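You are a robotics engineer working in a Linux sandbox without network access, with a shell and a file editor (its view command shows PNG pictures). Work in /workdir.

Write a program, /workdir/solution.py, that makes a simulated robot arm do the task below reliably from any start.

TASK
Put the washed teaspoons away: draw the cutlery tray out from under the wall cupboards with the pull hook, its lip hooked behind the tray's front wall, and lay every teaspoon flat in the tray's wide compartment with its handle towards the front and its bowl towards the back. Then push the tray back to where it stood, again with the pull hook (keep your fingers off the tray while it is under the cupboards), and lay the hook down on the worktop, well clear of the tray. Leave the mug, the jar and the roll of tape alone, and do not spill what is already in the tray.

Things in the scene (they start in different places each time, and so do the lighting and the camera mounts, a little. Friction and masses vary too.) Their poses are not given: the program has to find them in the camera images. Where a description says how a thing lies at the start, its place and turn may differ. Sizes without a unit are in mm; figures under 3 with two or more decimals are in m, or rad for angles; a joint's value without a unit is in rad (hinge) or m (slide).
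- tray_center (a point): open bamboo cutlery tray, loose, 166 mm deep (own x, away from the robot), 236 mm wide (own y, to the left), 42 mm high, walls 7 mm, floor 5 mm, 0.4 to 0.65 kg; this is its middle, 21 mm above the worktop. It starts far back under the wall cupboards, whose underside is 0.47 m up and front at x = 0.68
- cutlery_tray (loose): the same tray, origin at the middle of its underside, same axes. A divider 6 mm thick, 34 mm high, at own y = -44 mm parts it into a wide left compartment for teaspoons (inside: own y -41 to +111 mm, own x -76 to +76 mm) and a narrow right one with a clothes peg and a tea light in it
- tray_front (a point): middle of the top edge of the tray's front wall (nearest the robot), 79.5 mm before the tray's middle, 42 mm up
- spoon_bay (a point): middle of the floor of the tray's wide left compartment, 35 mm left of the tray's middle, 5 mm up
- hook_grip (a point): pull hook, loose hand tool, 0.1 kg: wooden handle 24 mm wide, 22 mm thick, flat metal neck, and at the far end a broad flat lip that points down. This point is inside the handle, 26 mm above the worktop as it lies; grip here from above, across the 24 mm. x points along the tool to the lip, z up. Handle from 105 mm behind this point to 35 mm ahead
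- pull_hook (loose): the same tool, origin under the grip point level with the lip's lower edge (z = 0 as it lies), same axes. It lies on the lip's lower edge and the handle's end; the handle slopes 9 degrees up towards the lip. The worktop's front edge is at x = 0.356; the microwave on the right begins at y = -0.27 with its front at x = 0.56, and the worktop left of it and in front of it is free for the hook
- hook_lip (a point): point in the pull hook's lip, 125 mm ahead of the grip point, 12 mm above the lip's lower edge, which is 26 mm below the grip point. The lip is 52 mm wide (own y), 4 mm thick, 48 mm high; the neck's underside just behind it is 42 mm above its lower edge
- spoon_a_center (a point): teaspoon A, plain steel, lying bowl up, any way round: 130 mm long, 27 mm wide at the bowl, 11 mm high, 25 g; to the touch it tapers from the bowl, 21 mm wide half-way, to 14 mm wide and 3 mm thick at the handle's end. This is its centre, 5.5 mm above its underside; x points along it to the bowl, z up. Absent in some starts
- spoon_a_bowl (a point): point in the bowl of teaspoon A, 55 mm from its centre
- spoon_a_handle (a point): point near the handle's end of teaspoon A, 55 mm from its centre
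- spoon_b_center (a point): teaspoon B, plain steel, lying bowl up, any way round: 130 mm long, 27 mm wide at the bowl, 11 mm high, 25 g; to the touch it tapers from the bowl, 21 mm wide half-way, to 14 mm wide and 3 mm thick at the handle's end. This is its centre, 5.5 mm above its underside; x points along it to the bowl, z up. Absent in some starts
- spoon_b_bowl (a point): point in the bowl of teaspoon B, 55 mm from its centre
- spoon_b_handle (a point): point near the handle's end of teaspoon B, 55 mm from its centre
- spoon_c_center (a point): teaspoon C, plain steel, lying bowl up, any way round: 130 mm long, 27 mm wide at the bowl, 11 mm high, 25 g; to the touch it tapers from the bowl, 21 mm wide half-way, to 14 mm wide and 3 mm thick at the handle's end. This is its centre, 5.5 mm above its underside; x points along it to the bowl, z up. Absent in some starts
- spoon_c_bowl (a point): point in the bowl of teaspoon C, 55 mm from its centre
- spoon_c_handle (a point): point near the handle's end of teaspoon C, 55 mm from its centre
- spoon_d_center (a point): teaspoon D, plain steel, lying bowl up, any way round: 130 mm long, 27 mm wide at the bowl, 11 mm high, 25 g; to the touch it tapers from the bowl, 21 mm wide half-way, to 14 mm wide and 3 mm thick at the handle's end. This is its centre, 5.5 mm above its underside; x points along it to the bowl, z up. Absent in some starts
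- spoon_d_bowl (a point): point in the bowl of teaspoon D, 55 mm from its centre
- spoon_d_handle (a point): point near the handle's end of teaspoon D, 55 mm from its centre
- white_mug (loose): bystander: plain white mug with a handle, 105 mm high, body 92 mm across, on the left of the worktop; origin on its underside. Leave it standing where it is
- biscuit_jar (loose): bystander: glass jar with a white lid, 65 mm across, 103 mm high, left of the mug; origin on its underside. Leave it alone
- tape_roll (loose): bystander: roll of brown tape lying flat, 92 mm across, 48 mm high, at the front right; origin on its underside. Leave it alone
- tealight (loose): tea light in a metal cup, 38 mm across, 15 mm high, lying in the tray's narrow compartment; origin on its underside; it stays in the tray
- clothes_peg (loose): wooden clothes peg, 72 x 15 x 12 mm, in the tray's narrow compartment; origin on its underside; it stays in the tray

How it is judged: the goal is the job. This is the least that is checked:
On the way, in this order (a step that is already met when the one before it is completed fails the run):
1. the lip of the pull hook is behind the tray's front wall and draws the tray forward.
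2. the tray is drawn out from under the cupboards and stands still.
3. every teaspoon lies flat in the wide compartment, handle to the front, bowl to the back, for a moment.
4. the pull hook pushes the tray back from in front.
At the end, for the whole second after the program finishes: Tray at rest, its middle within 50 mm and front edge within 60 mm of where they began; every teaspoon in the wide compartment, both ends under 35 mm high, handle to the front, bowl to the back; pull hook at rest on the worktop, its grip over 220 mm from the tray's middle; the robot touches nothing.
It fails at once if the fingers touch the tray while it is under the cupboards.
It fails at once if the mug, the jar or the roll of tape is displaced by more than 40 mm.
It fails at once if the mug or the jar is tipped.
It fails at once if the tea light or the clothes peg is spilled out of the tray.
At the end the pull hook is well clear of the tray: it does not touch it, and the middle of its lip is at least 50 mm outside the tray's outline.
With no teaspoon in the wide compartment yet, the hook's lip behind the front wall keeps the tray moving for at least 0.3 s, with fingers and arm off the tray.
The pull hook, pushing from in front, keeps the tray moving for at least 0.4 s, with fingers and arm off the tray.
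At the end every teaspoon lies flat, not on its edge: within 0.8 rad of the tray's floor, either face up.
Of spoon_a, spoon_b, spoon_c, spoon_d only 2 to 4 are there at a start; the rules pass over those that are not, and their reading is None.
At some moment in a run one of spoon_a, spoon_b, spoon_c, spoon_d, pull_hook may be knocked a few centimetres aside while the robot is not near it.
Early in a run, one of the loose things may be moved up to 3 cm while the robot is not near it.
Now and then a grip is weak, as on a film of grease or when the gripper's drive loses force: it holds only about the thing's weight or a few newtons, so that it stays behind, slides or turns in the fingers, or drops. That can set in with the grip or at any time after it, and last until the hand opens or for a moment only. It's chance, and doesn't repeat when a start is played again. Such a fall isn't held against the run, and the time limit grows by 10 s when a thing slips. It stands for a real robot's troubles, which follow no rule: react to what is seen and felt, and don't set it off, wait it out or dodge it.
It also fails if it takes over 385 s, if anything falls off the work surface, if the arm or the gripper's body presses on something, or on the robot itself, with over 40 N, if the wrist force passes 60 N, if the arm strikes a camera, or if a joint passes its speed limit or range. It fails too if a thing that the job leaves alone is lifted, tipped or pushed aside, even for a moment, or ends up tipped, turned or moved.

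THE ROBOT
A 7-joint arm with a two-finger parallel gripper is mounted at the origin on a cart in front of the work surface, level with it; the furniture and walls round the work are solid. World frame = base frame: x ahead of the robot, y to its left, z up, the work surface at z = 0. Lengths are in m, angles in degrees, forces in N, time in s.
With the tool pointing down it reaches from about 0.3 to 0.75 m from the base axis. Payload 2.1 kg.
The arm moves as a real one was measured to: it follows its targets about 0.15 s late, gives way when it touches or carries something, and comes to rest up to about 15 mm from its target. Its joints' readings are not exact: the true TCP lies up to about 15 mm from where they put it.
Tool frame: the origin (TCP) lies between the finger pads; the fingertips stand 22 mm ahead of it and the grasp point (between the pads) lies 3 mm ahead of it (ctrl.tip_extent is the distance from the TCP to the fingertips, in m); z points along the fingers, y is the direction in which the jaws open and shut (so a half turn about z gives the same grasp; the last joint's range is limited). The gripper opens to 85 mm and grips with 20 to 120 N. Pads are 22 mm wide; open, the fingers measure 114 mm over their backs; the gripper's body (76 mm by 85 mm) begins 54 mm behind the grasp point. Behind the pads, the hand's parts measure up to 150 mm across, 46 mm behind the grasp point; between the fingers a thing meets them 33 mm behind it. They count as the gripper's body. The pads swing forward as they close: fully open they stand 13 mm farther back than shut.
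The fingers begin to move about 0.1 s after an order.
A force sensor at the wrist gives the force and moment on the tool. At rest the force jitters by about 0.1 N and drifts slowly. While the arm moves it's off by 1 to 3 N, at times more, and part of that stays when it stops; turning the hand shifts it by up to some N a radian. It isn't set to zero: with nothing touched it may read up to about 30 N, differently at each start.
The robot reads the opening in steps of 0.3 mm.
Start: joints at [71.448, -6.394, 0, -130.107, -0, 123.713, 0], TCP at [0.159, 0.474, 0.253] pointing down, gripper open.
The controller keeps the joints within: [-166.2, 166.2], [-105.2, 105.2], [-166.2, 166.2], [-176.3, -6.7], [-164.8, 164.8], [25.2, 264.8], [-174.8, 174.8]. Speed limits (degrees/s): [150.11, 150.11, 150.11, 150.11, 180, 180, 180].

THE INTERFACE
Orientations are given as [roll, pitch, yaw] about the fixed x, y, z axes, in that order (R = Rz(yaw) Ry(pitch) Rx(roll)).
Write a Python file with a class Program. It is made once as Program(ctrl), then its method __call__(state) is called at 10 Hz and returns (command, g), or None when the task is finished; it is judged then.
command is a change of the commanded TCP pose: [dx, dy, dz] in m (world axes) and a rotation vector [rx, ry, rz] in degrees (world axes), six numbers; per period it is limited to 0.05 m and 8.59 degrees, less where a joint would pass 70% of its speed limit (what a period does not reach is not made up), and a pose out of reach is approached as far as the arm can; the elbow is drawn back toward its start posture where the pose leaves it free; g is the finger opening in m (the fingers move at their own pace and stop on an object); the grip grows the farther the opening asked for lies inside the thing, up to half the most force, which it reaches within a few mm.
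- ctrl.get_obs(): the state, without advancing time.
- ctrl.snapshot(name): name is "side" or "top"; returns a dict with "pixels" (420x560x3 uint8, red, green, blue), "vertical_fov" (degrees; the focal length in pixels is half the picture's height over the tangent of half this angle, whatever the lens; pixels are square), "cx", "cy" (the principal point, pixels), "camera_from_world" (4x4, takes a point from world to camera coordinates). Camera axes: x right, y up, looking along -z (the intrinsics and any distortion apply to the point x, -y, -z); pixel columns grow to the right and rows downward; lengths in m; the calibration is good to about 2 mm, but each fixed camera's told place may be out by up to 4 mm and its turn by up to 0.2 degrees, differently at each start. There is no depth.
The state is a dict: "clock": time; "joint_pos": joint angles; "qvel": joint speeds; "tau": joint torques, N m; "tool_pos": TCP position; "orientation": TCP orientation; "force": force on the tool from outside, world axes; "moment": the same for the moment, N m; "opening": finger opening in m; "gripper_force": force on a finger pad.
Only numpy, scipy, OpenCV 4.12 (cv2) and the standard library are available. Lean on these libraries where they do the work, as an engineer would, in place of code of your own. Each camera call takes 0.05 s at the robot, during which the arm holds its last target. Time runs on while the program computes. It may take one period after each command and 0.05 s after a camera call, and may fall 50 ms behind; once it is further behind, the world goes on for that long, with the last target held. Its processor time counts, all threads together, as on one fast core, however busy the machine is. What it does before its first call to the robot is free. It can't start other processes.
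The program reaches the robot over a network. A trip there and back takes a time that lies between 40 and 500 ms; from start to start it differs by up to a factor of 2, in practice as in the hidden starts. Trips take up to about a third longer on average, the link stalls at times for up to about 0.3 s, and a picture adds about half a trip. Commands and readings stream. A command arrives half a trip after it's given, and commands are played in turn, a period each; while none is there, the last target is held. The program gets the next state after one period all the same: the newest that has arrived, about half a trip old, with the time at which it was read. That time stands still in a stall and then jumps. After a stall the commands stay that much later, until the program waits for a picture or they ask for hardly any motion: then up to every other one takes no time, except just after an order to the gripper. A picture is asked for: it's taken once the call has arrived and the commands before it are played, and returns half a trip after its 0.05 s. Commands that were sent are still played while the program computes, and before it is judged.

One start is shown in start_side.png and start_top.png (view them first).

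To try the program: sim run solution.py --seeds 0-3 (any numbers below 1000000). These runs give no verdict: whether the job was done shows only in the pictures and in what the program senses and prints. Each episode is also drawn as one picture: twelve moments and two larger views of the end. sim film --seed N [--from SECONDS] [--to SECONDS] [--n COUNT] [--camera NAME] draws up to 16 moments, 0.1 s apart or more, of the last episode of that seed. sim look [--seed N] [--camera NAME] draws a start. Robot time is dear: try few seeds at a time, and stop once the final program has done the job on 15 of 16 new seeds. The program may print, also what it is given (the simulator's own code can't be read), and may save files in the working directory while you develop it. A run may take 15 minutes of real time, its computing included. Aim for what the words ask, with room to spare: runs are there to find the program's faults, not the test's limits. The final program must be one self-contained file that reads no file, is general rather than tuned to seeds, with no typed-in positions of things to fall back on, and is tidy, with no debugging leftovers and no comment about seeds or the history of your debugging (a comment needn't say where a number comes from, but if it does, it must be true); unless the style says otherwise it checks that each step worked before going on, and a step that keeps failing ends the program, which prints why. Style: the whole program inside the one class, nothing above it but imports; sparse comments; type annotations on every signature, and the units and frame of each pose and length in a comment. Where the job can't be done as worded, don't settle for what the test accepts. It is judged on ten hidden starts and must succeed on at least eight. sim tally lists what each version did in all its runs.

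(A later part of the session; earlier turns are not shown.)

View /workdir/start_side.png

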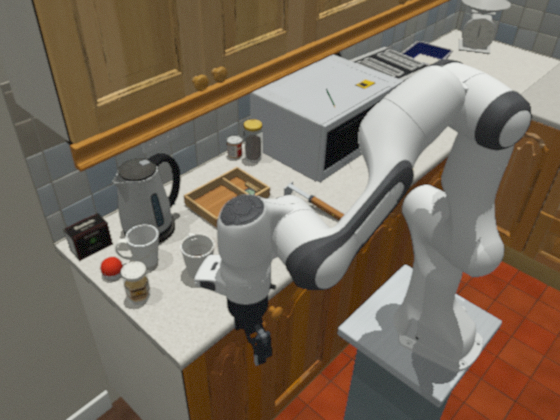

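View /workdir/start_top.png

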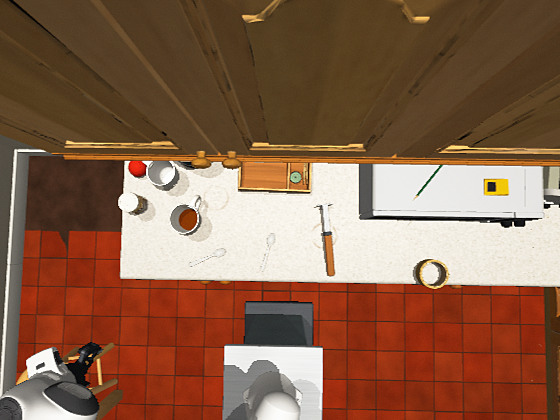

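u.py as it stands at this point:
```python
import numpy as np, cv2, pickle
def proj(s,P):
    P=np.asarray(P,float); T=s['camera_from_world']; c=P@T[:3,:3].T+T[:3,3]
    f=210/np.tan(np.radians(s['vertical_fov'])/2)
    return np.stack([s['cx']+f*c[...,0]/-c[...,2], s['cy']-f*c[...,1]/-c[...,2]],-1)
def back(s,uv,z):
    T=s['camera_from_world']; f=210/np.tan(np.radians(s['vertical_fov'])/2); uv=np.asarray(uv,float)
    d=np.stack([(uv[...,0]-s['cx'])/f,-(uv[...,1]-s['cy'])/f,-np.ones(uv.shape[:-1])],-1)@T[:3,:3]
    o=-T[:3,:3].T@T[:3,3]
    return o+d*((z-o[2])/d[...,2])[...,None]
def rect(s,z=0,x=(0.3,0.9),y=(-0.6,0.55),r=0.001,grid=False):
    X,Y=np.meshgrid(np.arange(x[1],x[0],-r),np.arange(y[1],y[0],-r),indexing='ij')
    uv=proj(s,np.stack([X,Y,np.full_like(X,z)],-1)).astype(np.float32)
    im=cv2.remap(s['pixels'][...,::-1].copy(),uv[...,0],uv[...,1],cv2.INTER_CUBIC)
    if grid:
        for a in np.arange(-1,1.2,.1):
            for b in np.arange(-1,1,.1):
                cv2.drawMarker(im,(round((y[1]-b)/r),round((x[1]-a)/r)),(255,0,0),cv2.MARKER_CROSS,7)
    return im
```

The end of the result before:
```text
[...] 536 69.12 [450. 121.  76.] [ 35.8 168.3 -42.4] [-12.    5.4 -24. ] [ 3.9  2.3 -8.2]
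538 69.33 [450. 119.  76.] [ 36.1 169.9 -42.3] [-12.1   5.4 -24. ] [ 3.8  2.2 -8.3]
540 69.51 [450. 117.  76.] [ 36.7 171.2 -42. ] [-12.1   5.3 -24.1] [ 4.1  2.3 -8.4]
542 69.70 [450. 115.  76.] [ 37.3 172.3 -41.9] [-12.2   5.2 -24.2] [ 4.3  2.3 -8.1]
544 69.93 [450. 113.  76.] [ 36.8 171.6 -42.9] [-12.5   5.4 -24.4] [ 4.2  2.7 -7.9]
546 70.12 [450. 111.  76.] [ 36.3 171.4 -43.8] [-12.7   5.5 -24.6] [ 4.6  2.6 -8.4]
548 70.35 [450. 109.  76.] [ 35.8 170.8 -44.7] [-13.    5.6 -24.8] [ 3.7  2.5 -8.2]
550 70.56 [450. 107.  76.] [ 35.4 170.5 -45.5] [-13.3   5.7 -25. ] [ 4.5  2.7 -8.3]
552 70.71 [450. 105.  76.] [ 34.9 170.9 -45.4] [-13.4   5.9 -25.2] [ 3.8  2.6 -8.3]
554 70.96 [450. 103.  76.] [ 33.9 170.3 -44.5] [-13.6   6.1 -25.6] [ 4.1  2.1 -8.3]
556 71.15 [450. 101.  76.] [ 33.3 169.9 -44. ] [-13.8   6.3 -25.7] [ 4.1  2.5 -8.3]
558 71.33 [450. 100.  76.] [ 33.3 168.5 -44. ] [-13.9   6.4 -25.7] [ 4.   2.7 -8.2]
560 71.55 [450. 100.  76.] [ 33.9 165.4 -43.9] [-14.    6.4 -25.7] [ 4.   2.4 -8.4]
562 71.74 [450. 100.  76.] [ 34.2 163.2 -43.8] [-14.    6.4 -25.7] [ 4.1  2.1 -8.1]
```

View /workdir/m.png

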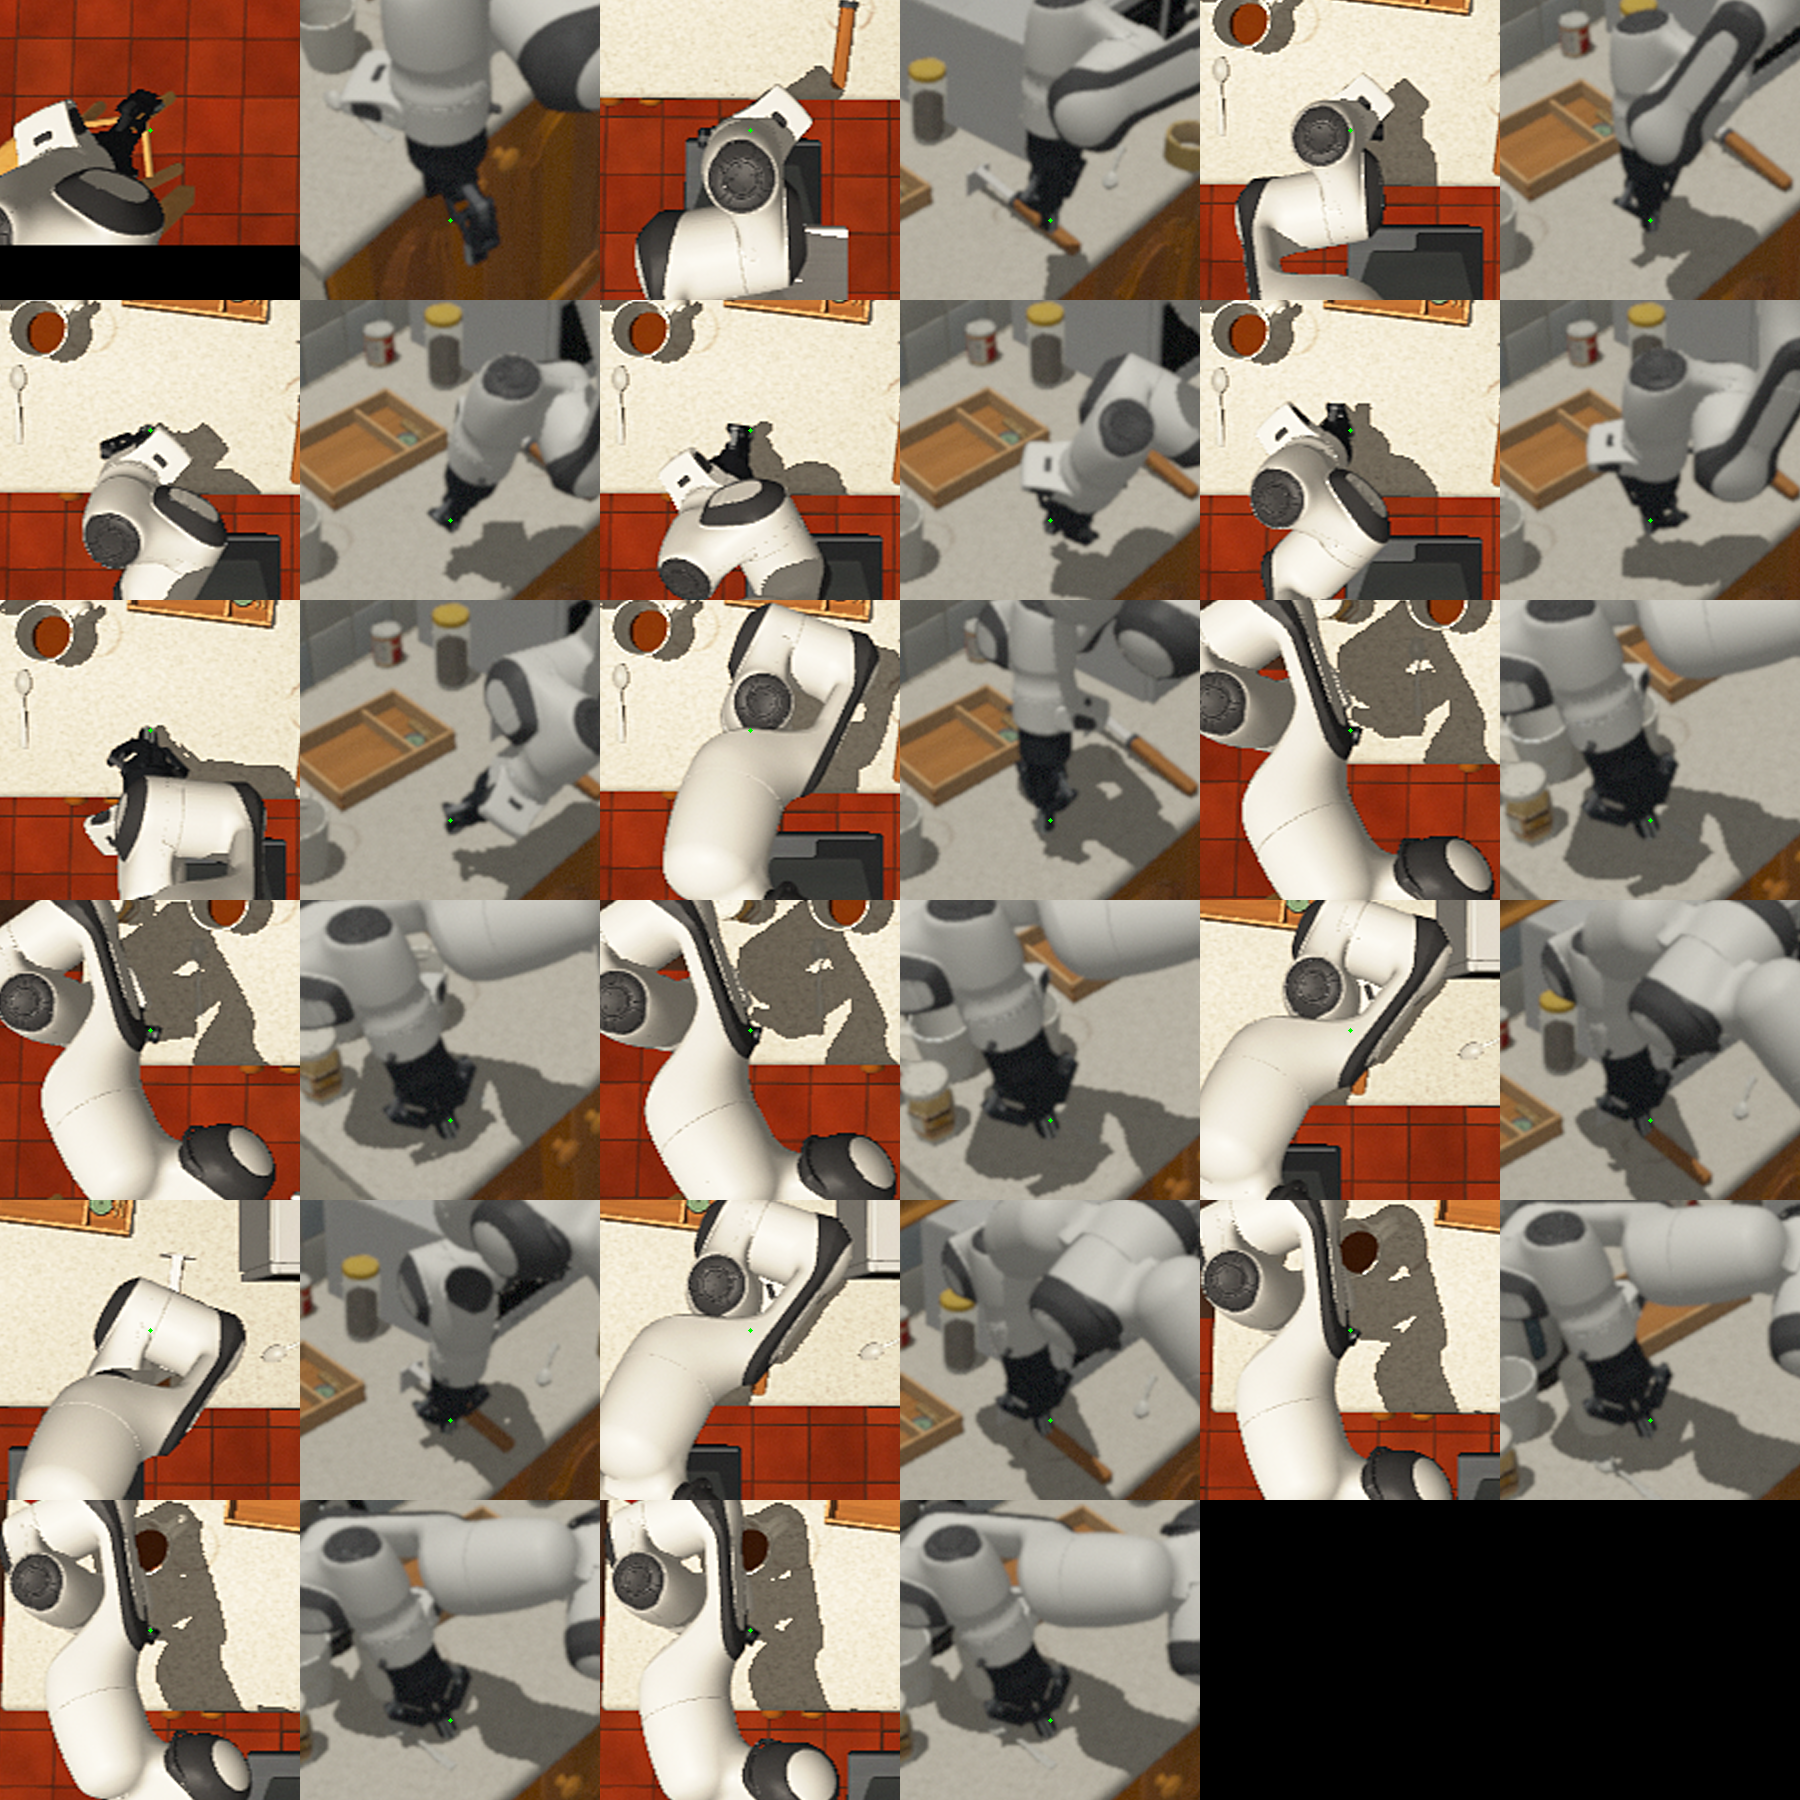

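```bash
cd /workdir; cat > k.py <<'E'
import numpy as np
from scipy.spatial.transform import Rotation as Rot
A=[0,0,0,.0825,-.0825,0,.088];D=[.333,0,.316,0,.384,0,.107];AL=np.radians([0,-90,90,90,-90,90,90])
def frames(q):
    T=np.eye(4);o=[]
    for a,d,al,t in zip(A,D,AL,q):
        ca,sa,c,s=np.cos(al),np.sin(al),np.cos(t),np.sin(t)
        T=T@np.array([[c,-s,0,a],[s*ca,c*ca,-sa,-sa*d],[s*sa,c*sa,ca,ca*d],[0,0,0,1]]);o.append(T)
    return np.array(o)
E
python3 -c "
from k import *
import pickle
np.set_printoptions(precision=4,suppress=True,linewidth=200)
log,pics=pickle.load(open('d/p1_2.57.pkl','rb'))
for i in (0,100,200):
    st=log[i][0];T=frames(np.radians(st['joint_pos']))[-1]
    print(T[:3,:3].T@(st['tool_pos']-T[:3,3]),Rot.from_matrix(T[:3,:3].T@Rot.from_euler('xyz',st['orientation'],degrees=True).as_matrix()).as_rotvec(degrees=True))
np.set_printoptions(precision=1)
for i in range(0,240,4): print(i,log[i][0]['joint_pos'],log[i][0]['orientation'])
"
```

```text
[-0.     -0.      0.1514] [ 0. -0.  0.]
[ 0.     -0.      0.1514] [0. 0. 0.]
[-0.      0.      0.1514] [-0. -0. -0.]
0 [  71.4   -6.1    0.  -130.1   -0.   123.7    0. ] [180.    0.3  71.4]
4 [  71.4   -6.1    0.  -130.1    0.   123.7   -0. ] [-180.     0.3   71.4]
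8 [  68.7   -7.8   -1.8 -133.5   -0.   123.7    3.7] [-179.9    2.    63.2]
12 [  59.3  -16.3   -6.6 -145.    -1.9  126.1   16.4] [179.6   2.7  37.8]
16 [  47.5  -20.8  -10.6 -151.9   -4.4  129.4   27.7] [179.5   2.   12.8]
20 [  42.   -21.   -11.3 -153.2   -4.7  130.9   33. ] [179.6   1.6   1.6]
24 [  41.1  -21.   -10.1 -153.2   -4.7  131.    33.6] [179.3   1.3   1.2]
28 [  39.9  -21.    -8.9 -153.3   -4.7  131.    33.6] [178.9   1.    1.2]
32 [  38.9  -21.    -7.9 -153.3   -4.6  131.    33.6] [178.7   0.9   1.1]
36 [  31.5  -24.7  -11.1 -157.2   -6.8  131.    27.2] [178.9   1.4  -1.2]
40 [  19.3  -33.4  -19.8 -162.4  -13.5  129.9   12.8] [-179.6   -0.1   -1.5]
44 [  18.2  -34.   -19.4 -162.9  -13.7  129.9   11.5] [-179.7   -0.3   -0.8]
48 [  16.9  -34.   -18.1 -163.   -13.7  129.9   11.1] [179.6  -0.4  -0.6]
52 [  15.3  -34.   -16.4 -163.1  -12.6  129.9   10.2] [179.5  -0.4  -0.5]
56 [  18.2  -22.3  -13.5 -161.1   -7.1  141.3   10.2] [-179.2   -2.     0.8]
60 [  21.9    5.5   -9.3 -146.5    1.   151.6   10.2] [179.5   0.3   1.6]
64 [  21.6    7.9   -8.9 -144.4    1.3  151.9   10.2] [179.4   0.2   1.5]
68 [  20.4    7.9   -7.7 -144.4    1.3  151.9   10.2] [179.5   0.2   1.4]
72 [  19.3    7.9   -6.6 -144.4    1.3  151.9   10.2] [179.7   0.3   1.4]
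76 [  19.8    6.8   -8.1 -151.3  -10.5  167.2   21. ] [178.5  -9.8   1.1]
80 [  32.6    6.5  -27.8 -153.5  -55.8  178.8   61.2] [177.7 -20.3   0.4]
84 [  33.     6.5  -28.4 -153.1  -57.7  178.8   62.8] [177.6 -20.7   0.5]
88 [  31.4    6.5  -26.9 -153.   -58.7  178.8   63.7] [177.7 -20.8   0.5]
92 [  31.2    6.5  -26.7 -152.9  -59.2  178.8   63.7] [177.6 -20.9   1. ]
96 [  30.4    6.5  -25.5 -152.1  -65.8  178.4   61.9] [174.  -21.   10.3]
100 [  29.5    6.5  -23.2 -150.3  -78.8  174.5   51.3] [162.2 -16.3  35.9]
104 [  28.1    6.5  -20.2 -148.9  -93.   171.2   39.5] [153.1  -6.5  61.6]
108 [  25.7    6.5  -17.  -148.2 -103.9  169.3   30. ] [149.6   3.1  80. ]
112 [  23.     6.5  -14.  -148.  -106.3  168.8   27.2] [149.2   5.7  84.6]
116 [  20.5    6.5  -11.5 -148.  -106.3  168.6   26.9] [149.3   5.8  84.7]
120 [  16.9    6.5   -8.  -148.  -106.3  168.3   26.6] [149.3   5.7  84.8]
124 [  16.5    6.5   -7.9 -148.   -94.5  168.3   13.9] [151.6   7.   85.1]
128 [  14.6    6.5   -3.5 -148.3  -45.4  164.1  -34. ] [163.9   8.3  86.9]
132 [  14.2    6.5   -2.  -148.1  -37.4  161.6  -41.4] [167.1   8.5  87.6]
136 [  14.2    6.5   -2.  -148.1  -37.3  161.6  -41.5] [167.1   8.4  87.6]
140 [  14.2    6.5   -2.  -148.1  -37.2  161.6  -41.6] [167.1   8.4  87.6]
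144 [  14.2    6.5   -2.1 -148.1  -39.1  161.6  -42.1] [167.    9.4  89.8]
148 [  15.5    6.5   -7.  -149.1  -71.6  167.6  -33.3] [162.6  16.6 108.5]
152 [  15.8    6.6   -8.9 -146.6 -121.4  171.4   -7.1] [158.8  25.1 129.3]
156 [   6.1    7.2    4.2 -144.9 -162.2  169.9   15.3] [159.   32.  150.2]
160 [ -18.1    8.5   27.  -144.9 -164.2  168.9   11.6] [158.8  32.6 152.9]
164 [ -19.6    8.5   28.9 -144.9 -164.2  168.8   11.4] [158.6  32.6 153.3]
168 [ -22.     8.7   31.1 -144.9 -164.2  168.8   10.7] [158.6  32.7 153.5]
172 [ -27.6    9.1   36.5 -144.9 -164.2  168.8    8.3] [159.1  33.2 155.4]
176 [ -47.4   13.3   52.4 -143.9 -164.1  171.2   -8.1] [164.2  33.9 167.5]
180 [ -43.9   21.2   43.  -132.7 -159.2  189.9  -43.9] [ 171.5   27.1 -163.7]
184 [ -22.5   24.6   23.3 -121.1 -160.2  205.9  -59.2] [ 173.9   20.5 -141.1]
188 [   1.    31.1    1.7 -107.4 -161.2  222.7  -76.1] [ 174.    12.1 -116.2]
192 [  13.    35.8  -10.  -100.8 -160.7  230.3  -85.4] [ 172.7    7.  -103.7]
196 [  17.7   37.   -16.2 -100.3 -156.9  231.9  -89.8] [ 172.4    6.5 -102.2]
200 [  27.6   40.   -29.8 -100.3 -147.   234.9  -97.7] [ 172.3    6.2 -101.8]
204 [  27.7   40.   -30.  -100.3 -146.8  235.   -97.9] [ 172.3    6.2 -101.7]
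208 [  33.4   40.4  -31.2  -99.  -145.9  237.2 -103.2] [172.2   7.4 -91.8]
212 [  40.1   42.3  -31.2  -93.4 -146.8  241.  -109.5] [172.9   8.3 -75.8]
216 [  49.5   49.7  -30.7  -77.1 -151.2  249.6 -120.2] [172.9   6.3 -46.6]
220 [  51.3   57.2  -26.5  -58.2 -154.8  258.8 -128.4] [173.4   7.  -25. ]
224 [  49.5   62.4  -18.   -46.3 -164.2  262.9 -131.2] [172.3   5.8 -13. ]
228 [  49.2   62.5  -17.8  -45.9 -164.2  262.9 -131.8] [172.6   5.8 -12.5]
232 [  49.2   62.5  -17.8  -45.8 -164.2  262.9 -131.8] [172.6   5.8 -12.5]
236 [  49.2   63.5  -17.8  -45.8 -164.2  262.7 -131.8] [171.9   6.2 -12.5]
```

```bash
cd /workdir; mkdir -p L; for s in $(seq 6 55); do f=$(sim look --seed $s --camera top | awk '{print $2}'); mv $f L/$s.png; done
cat > reg.py <<'E'
from u import *
ref=pickle.load(open('d/s3.pkl','rb'))[0][0]
def feat(im):
    im=im.astype(np.float32)+5; return cv2.GaussianBlur(im[...,2]/im[...,0],(0,0),2)
m=np.zeros((420,560),np.uint8); m[262:300,100:400]=255; m[215:300,100:135]=255
def f2(im):
    g=im[...,2].astype(np.float32); return np.clip(g/np.median(g[230:270,150:400]),0.3,.7)
m[195:230,345:385]=255; m[262:300,460:540]=255
out={i:pickle.load(open(f'd/s{i}.pkl','rb'))[0][0] for i in range(6)}
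for s in range(6,56):
    im=cv2.imread(f'L/{s}.png')[...,::-1].copy(); W=np.eye(2,3,dtype=np.float32)
    for sg in (6,2):
        _,W=cv2.findTransformECC(cv2.GaussianBlur(f2(im),(0,0),sg),cv2.GaussianBlur(f2(ref['pixels']),(0,0),sg),W,cv2.MOTION_EUCLIDEAN if sg==6 else cv2.MOTION_AFFINE,(3,100,1e-6),m,1)
    W=cv2.invertAffineTransform(W)
    P=np.array([[x,y,0] for x in (.36,.56) for y in (-.5,0,.5)],float); uv=proj(ref,P)@W[:,:2].T+W[:,2]
    from scipy.optimize import least_squares
    from scipy.spatial.transform import Rotation as Rot
    def mk(v):
        D=np.eye(4);D[:3,:3]=Rot.from_rotvec(v[:3]).as_matrix();D[2,3]=v[3]
        return dict(ref,pixels=im,camera_from_world=D@ref['camera_from_world'])
    out[s]=mk(least_squares(lambda v:(proj(mk(v),P)-uv).ravel(),np.zeros(4)).x)
pickle.dump(out,open('d/tops.pkl','wb'))
c=[rect(out[s],x=(.32,.78),y=(-.52,.53),r=.0025) for s in range(6,56)]
for i,im in enumerate(c): cv2.putText(im,str(i+6),(380,40),0,.6,(255,0,0),2)
cv2.imwrite('m.png',np.vstack([np.hstack(c[i:i+5]) for i in range(0,50,5)]))
E
python3 reg.py
```

View /workdir/m.png

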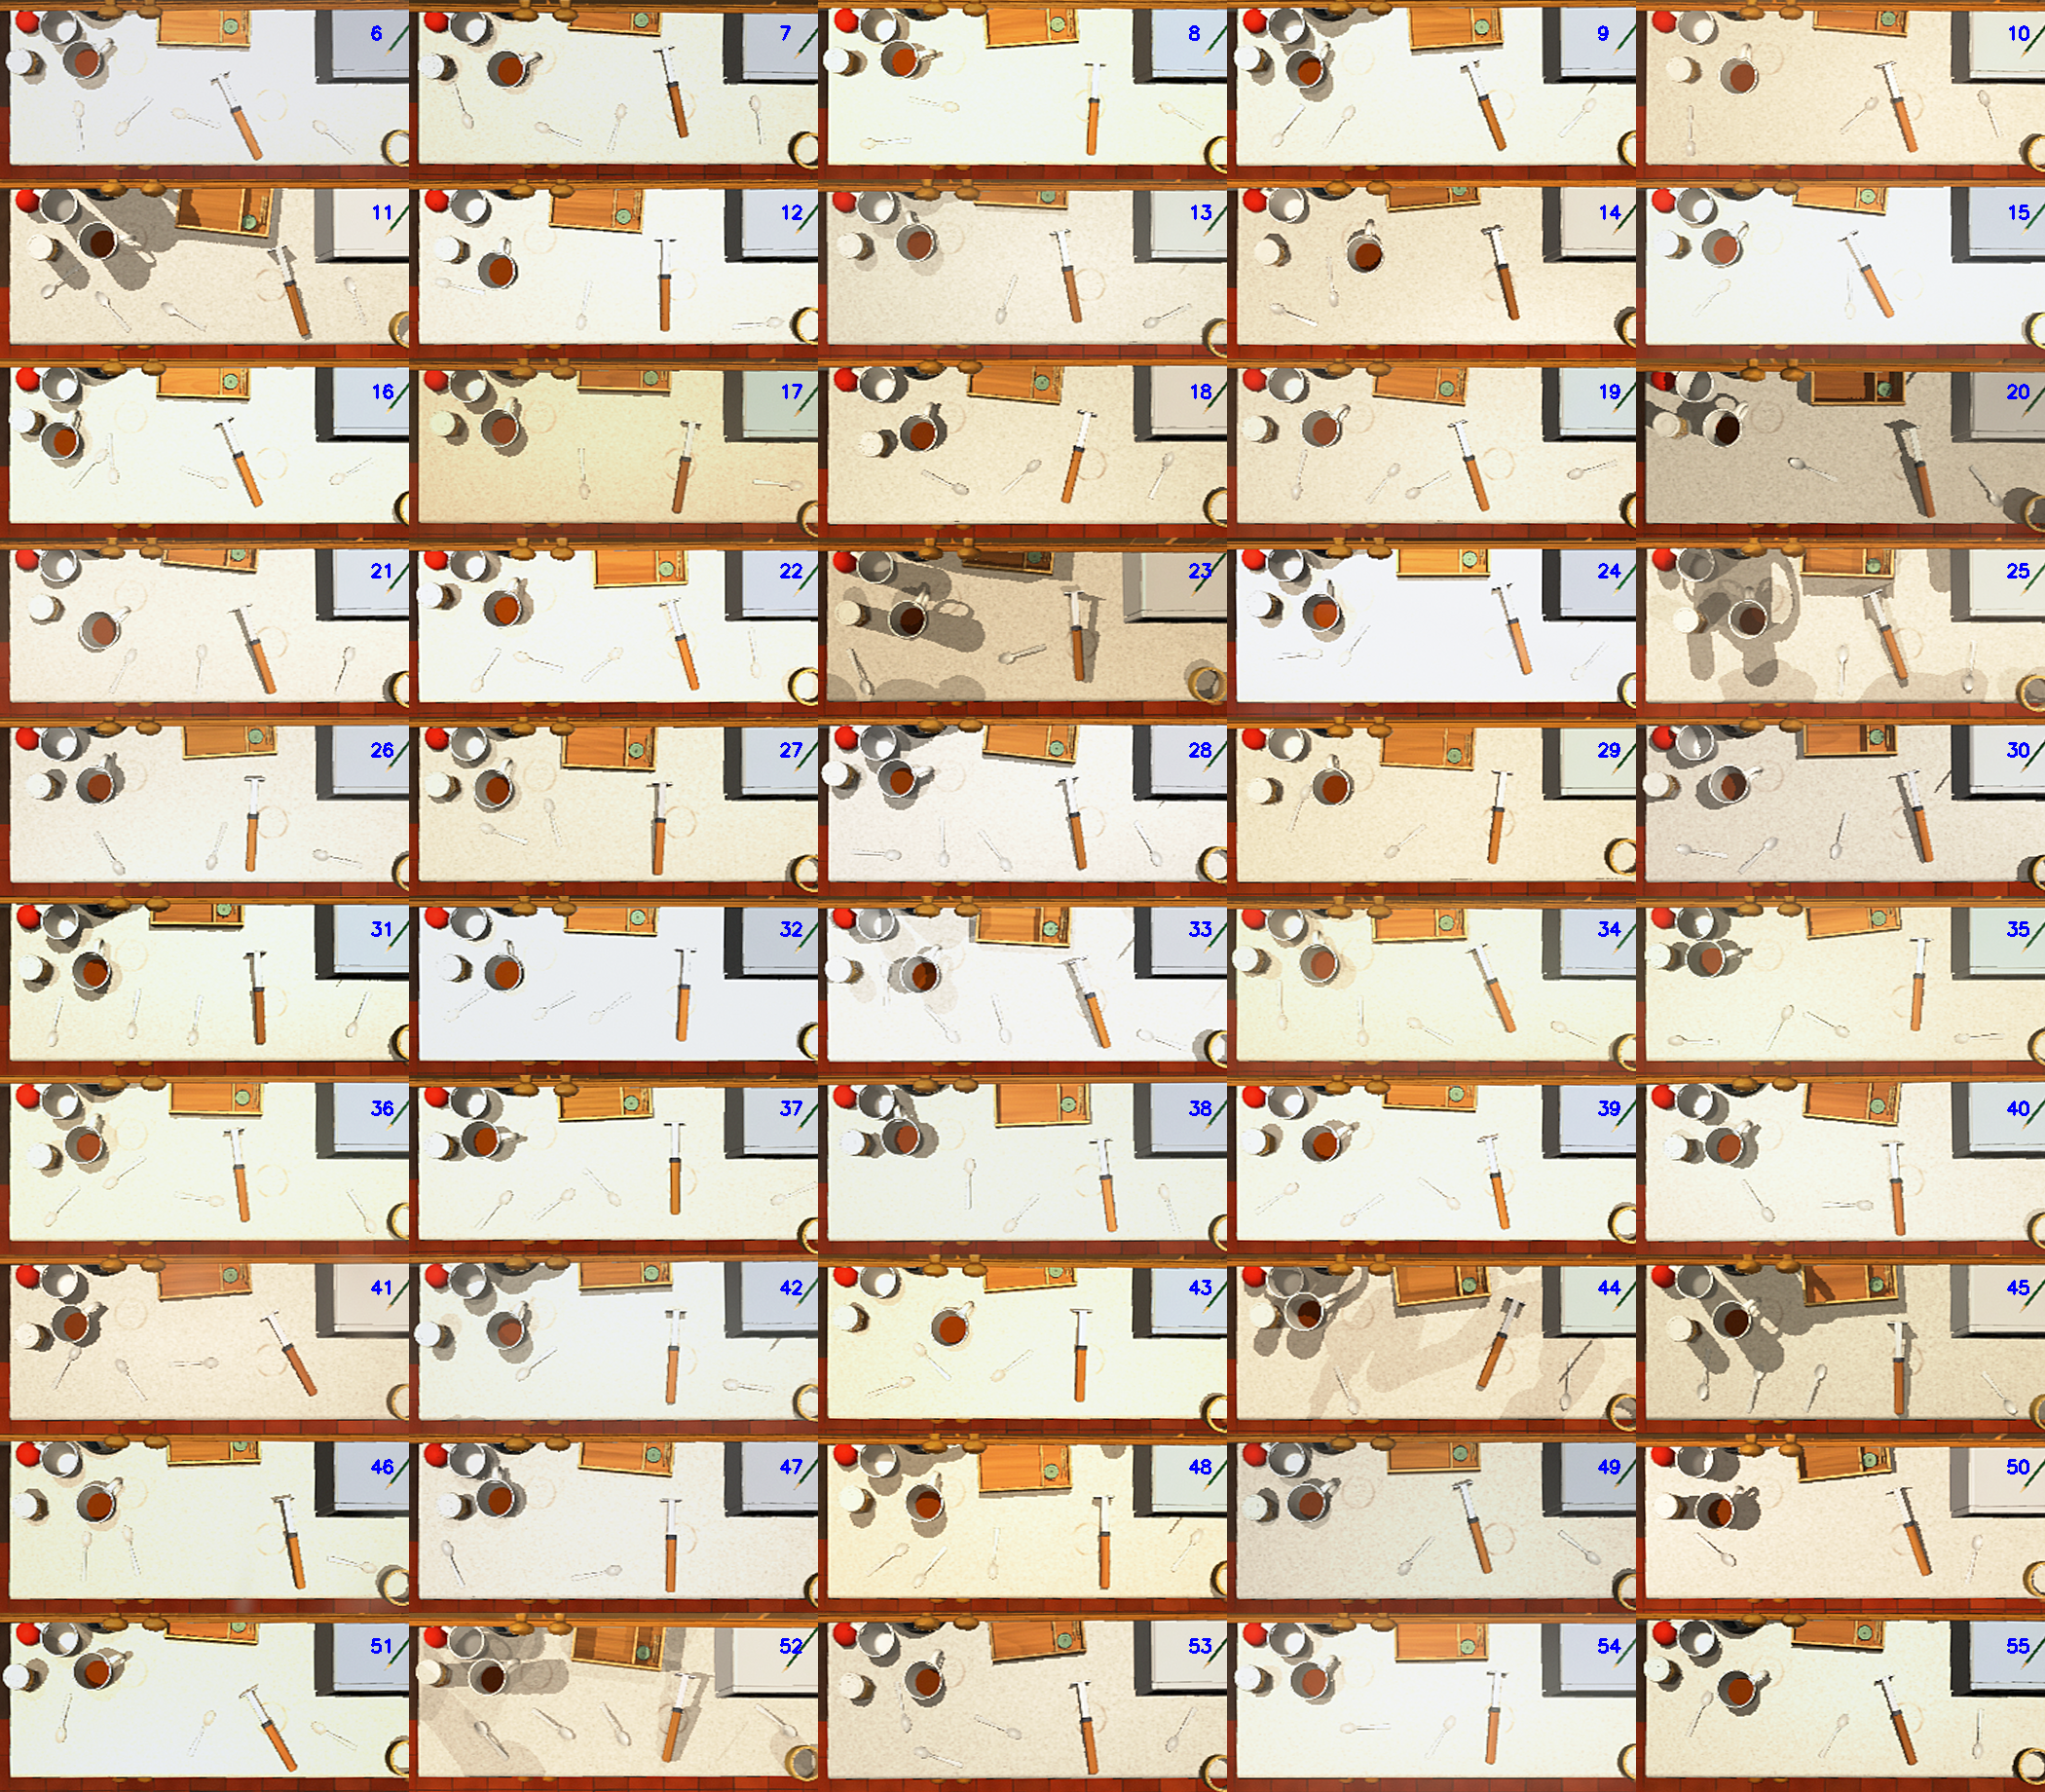

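```bash
cd /workdir; cat > e.py <<'E'
from u import *
S=pickle.load(open('d/tops.pkl','rb'))
rows=[]
for s in (1,4,16,20,23,44,45,52):
    sn=S[s]; px=sn['pixels']
    bg=cv2.medianBlur(px,15)
    d=np.log((px+8.)/(bg+8.))
    w=d[215:270,150:410].reshape(-1,3); n=np.linalg.norm(w,axis=1); w=w[n<np.percentile(n,70)]
    C=np.cov(w.T)+np.eye(3)*.003**2
    print(s,np.sqrt(np.linalg.eigvalsh(C)))
    m=np.sqrt(np.einsum('ijk,kl,ijl->ij',d,np.linalg.inv(C),d))
    e=np.clip(np.log(m/2.5+1e-6)/np.log(4),0,1)
    f=lambda im:rect(dict(sn,pixels=im),x=(.33,.66),y=(-.52,.53),r=.0012)
    rows.append(np.hstack([f(px),f(np.dstack([e*255]*3).astype(np.uint8))]))
cv2.imwrite('m.png',np.vstack(rows))
E
python3 e.py
```

View /workdir/m.png

```text
1 [0.0041213  0.00589131 0.02335282]
4 [0.00355104 0.0040977  0.00916877]
16 [0.00372653 0.00415506 0.01100513]
20 [0.00567854 0.00718356 0.02973314]
23 [0.00589769 0.00744988 0.03236782]
44 [0.00444859 0.00619779 0.02679826]
45 [0.00508317 0.0070693  0.03041673]
52 [0.00455253 0.00614808 0.02547922]
```

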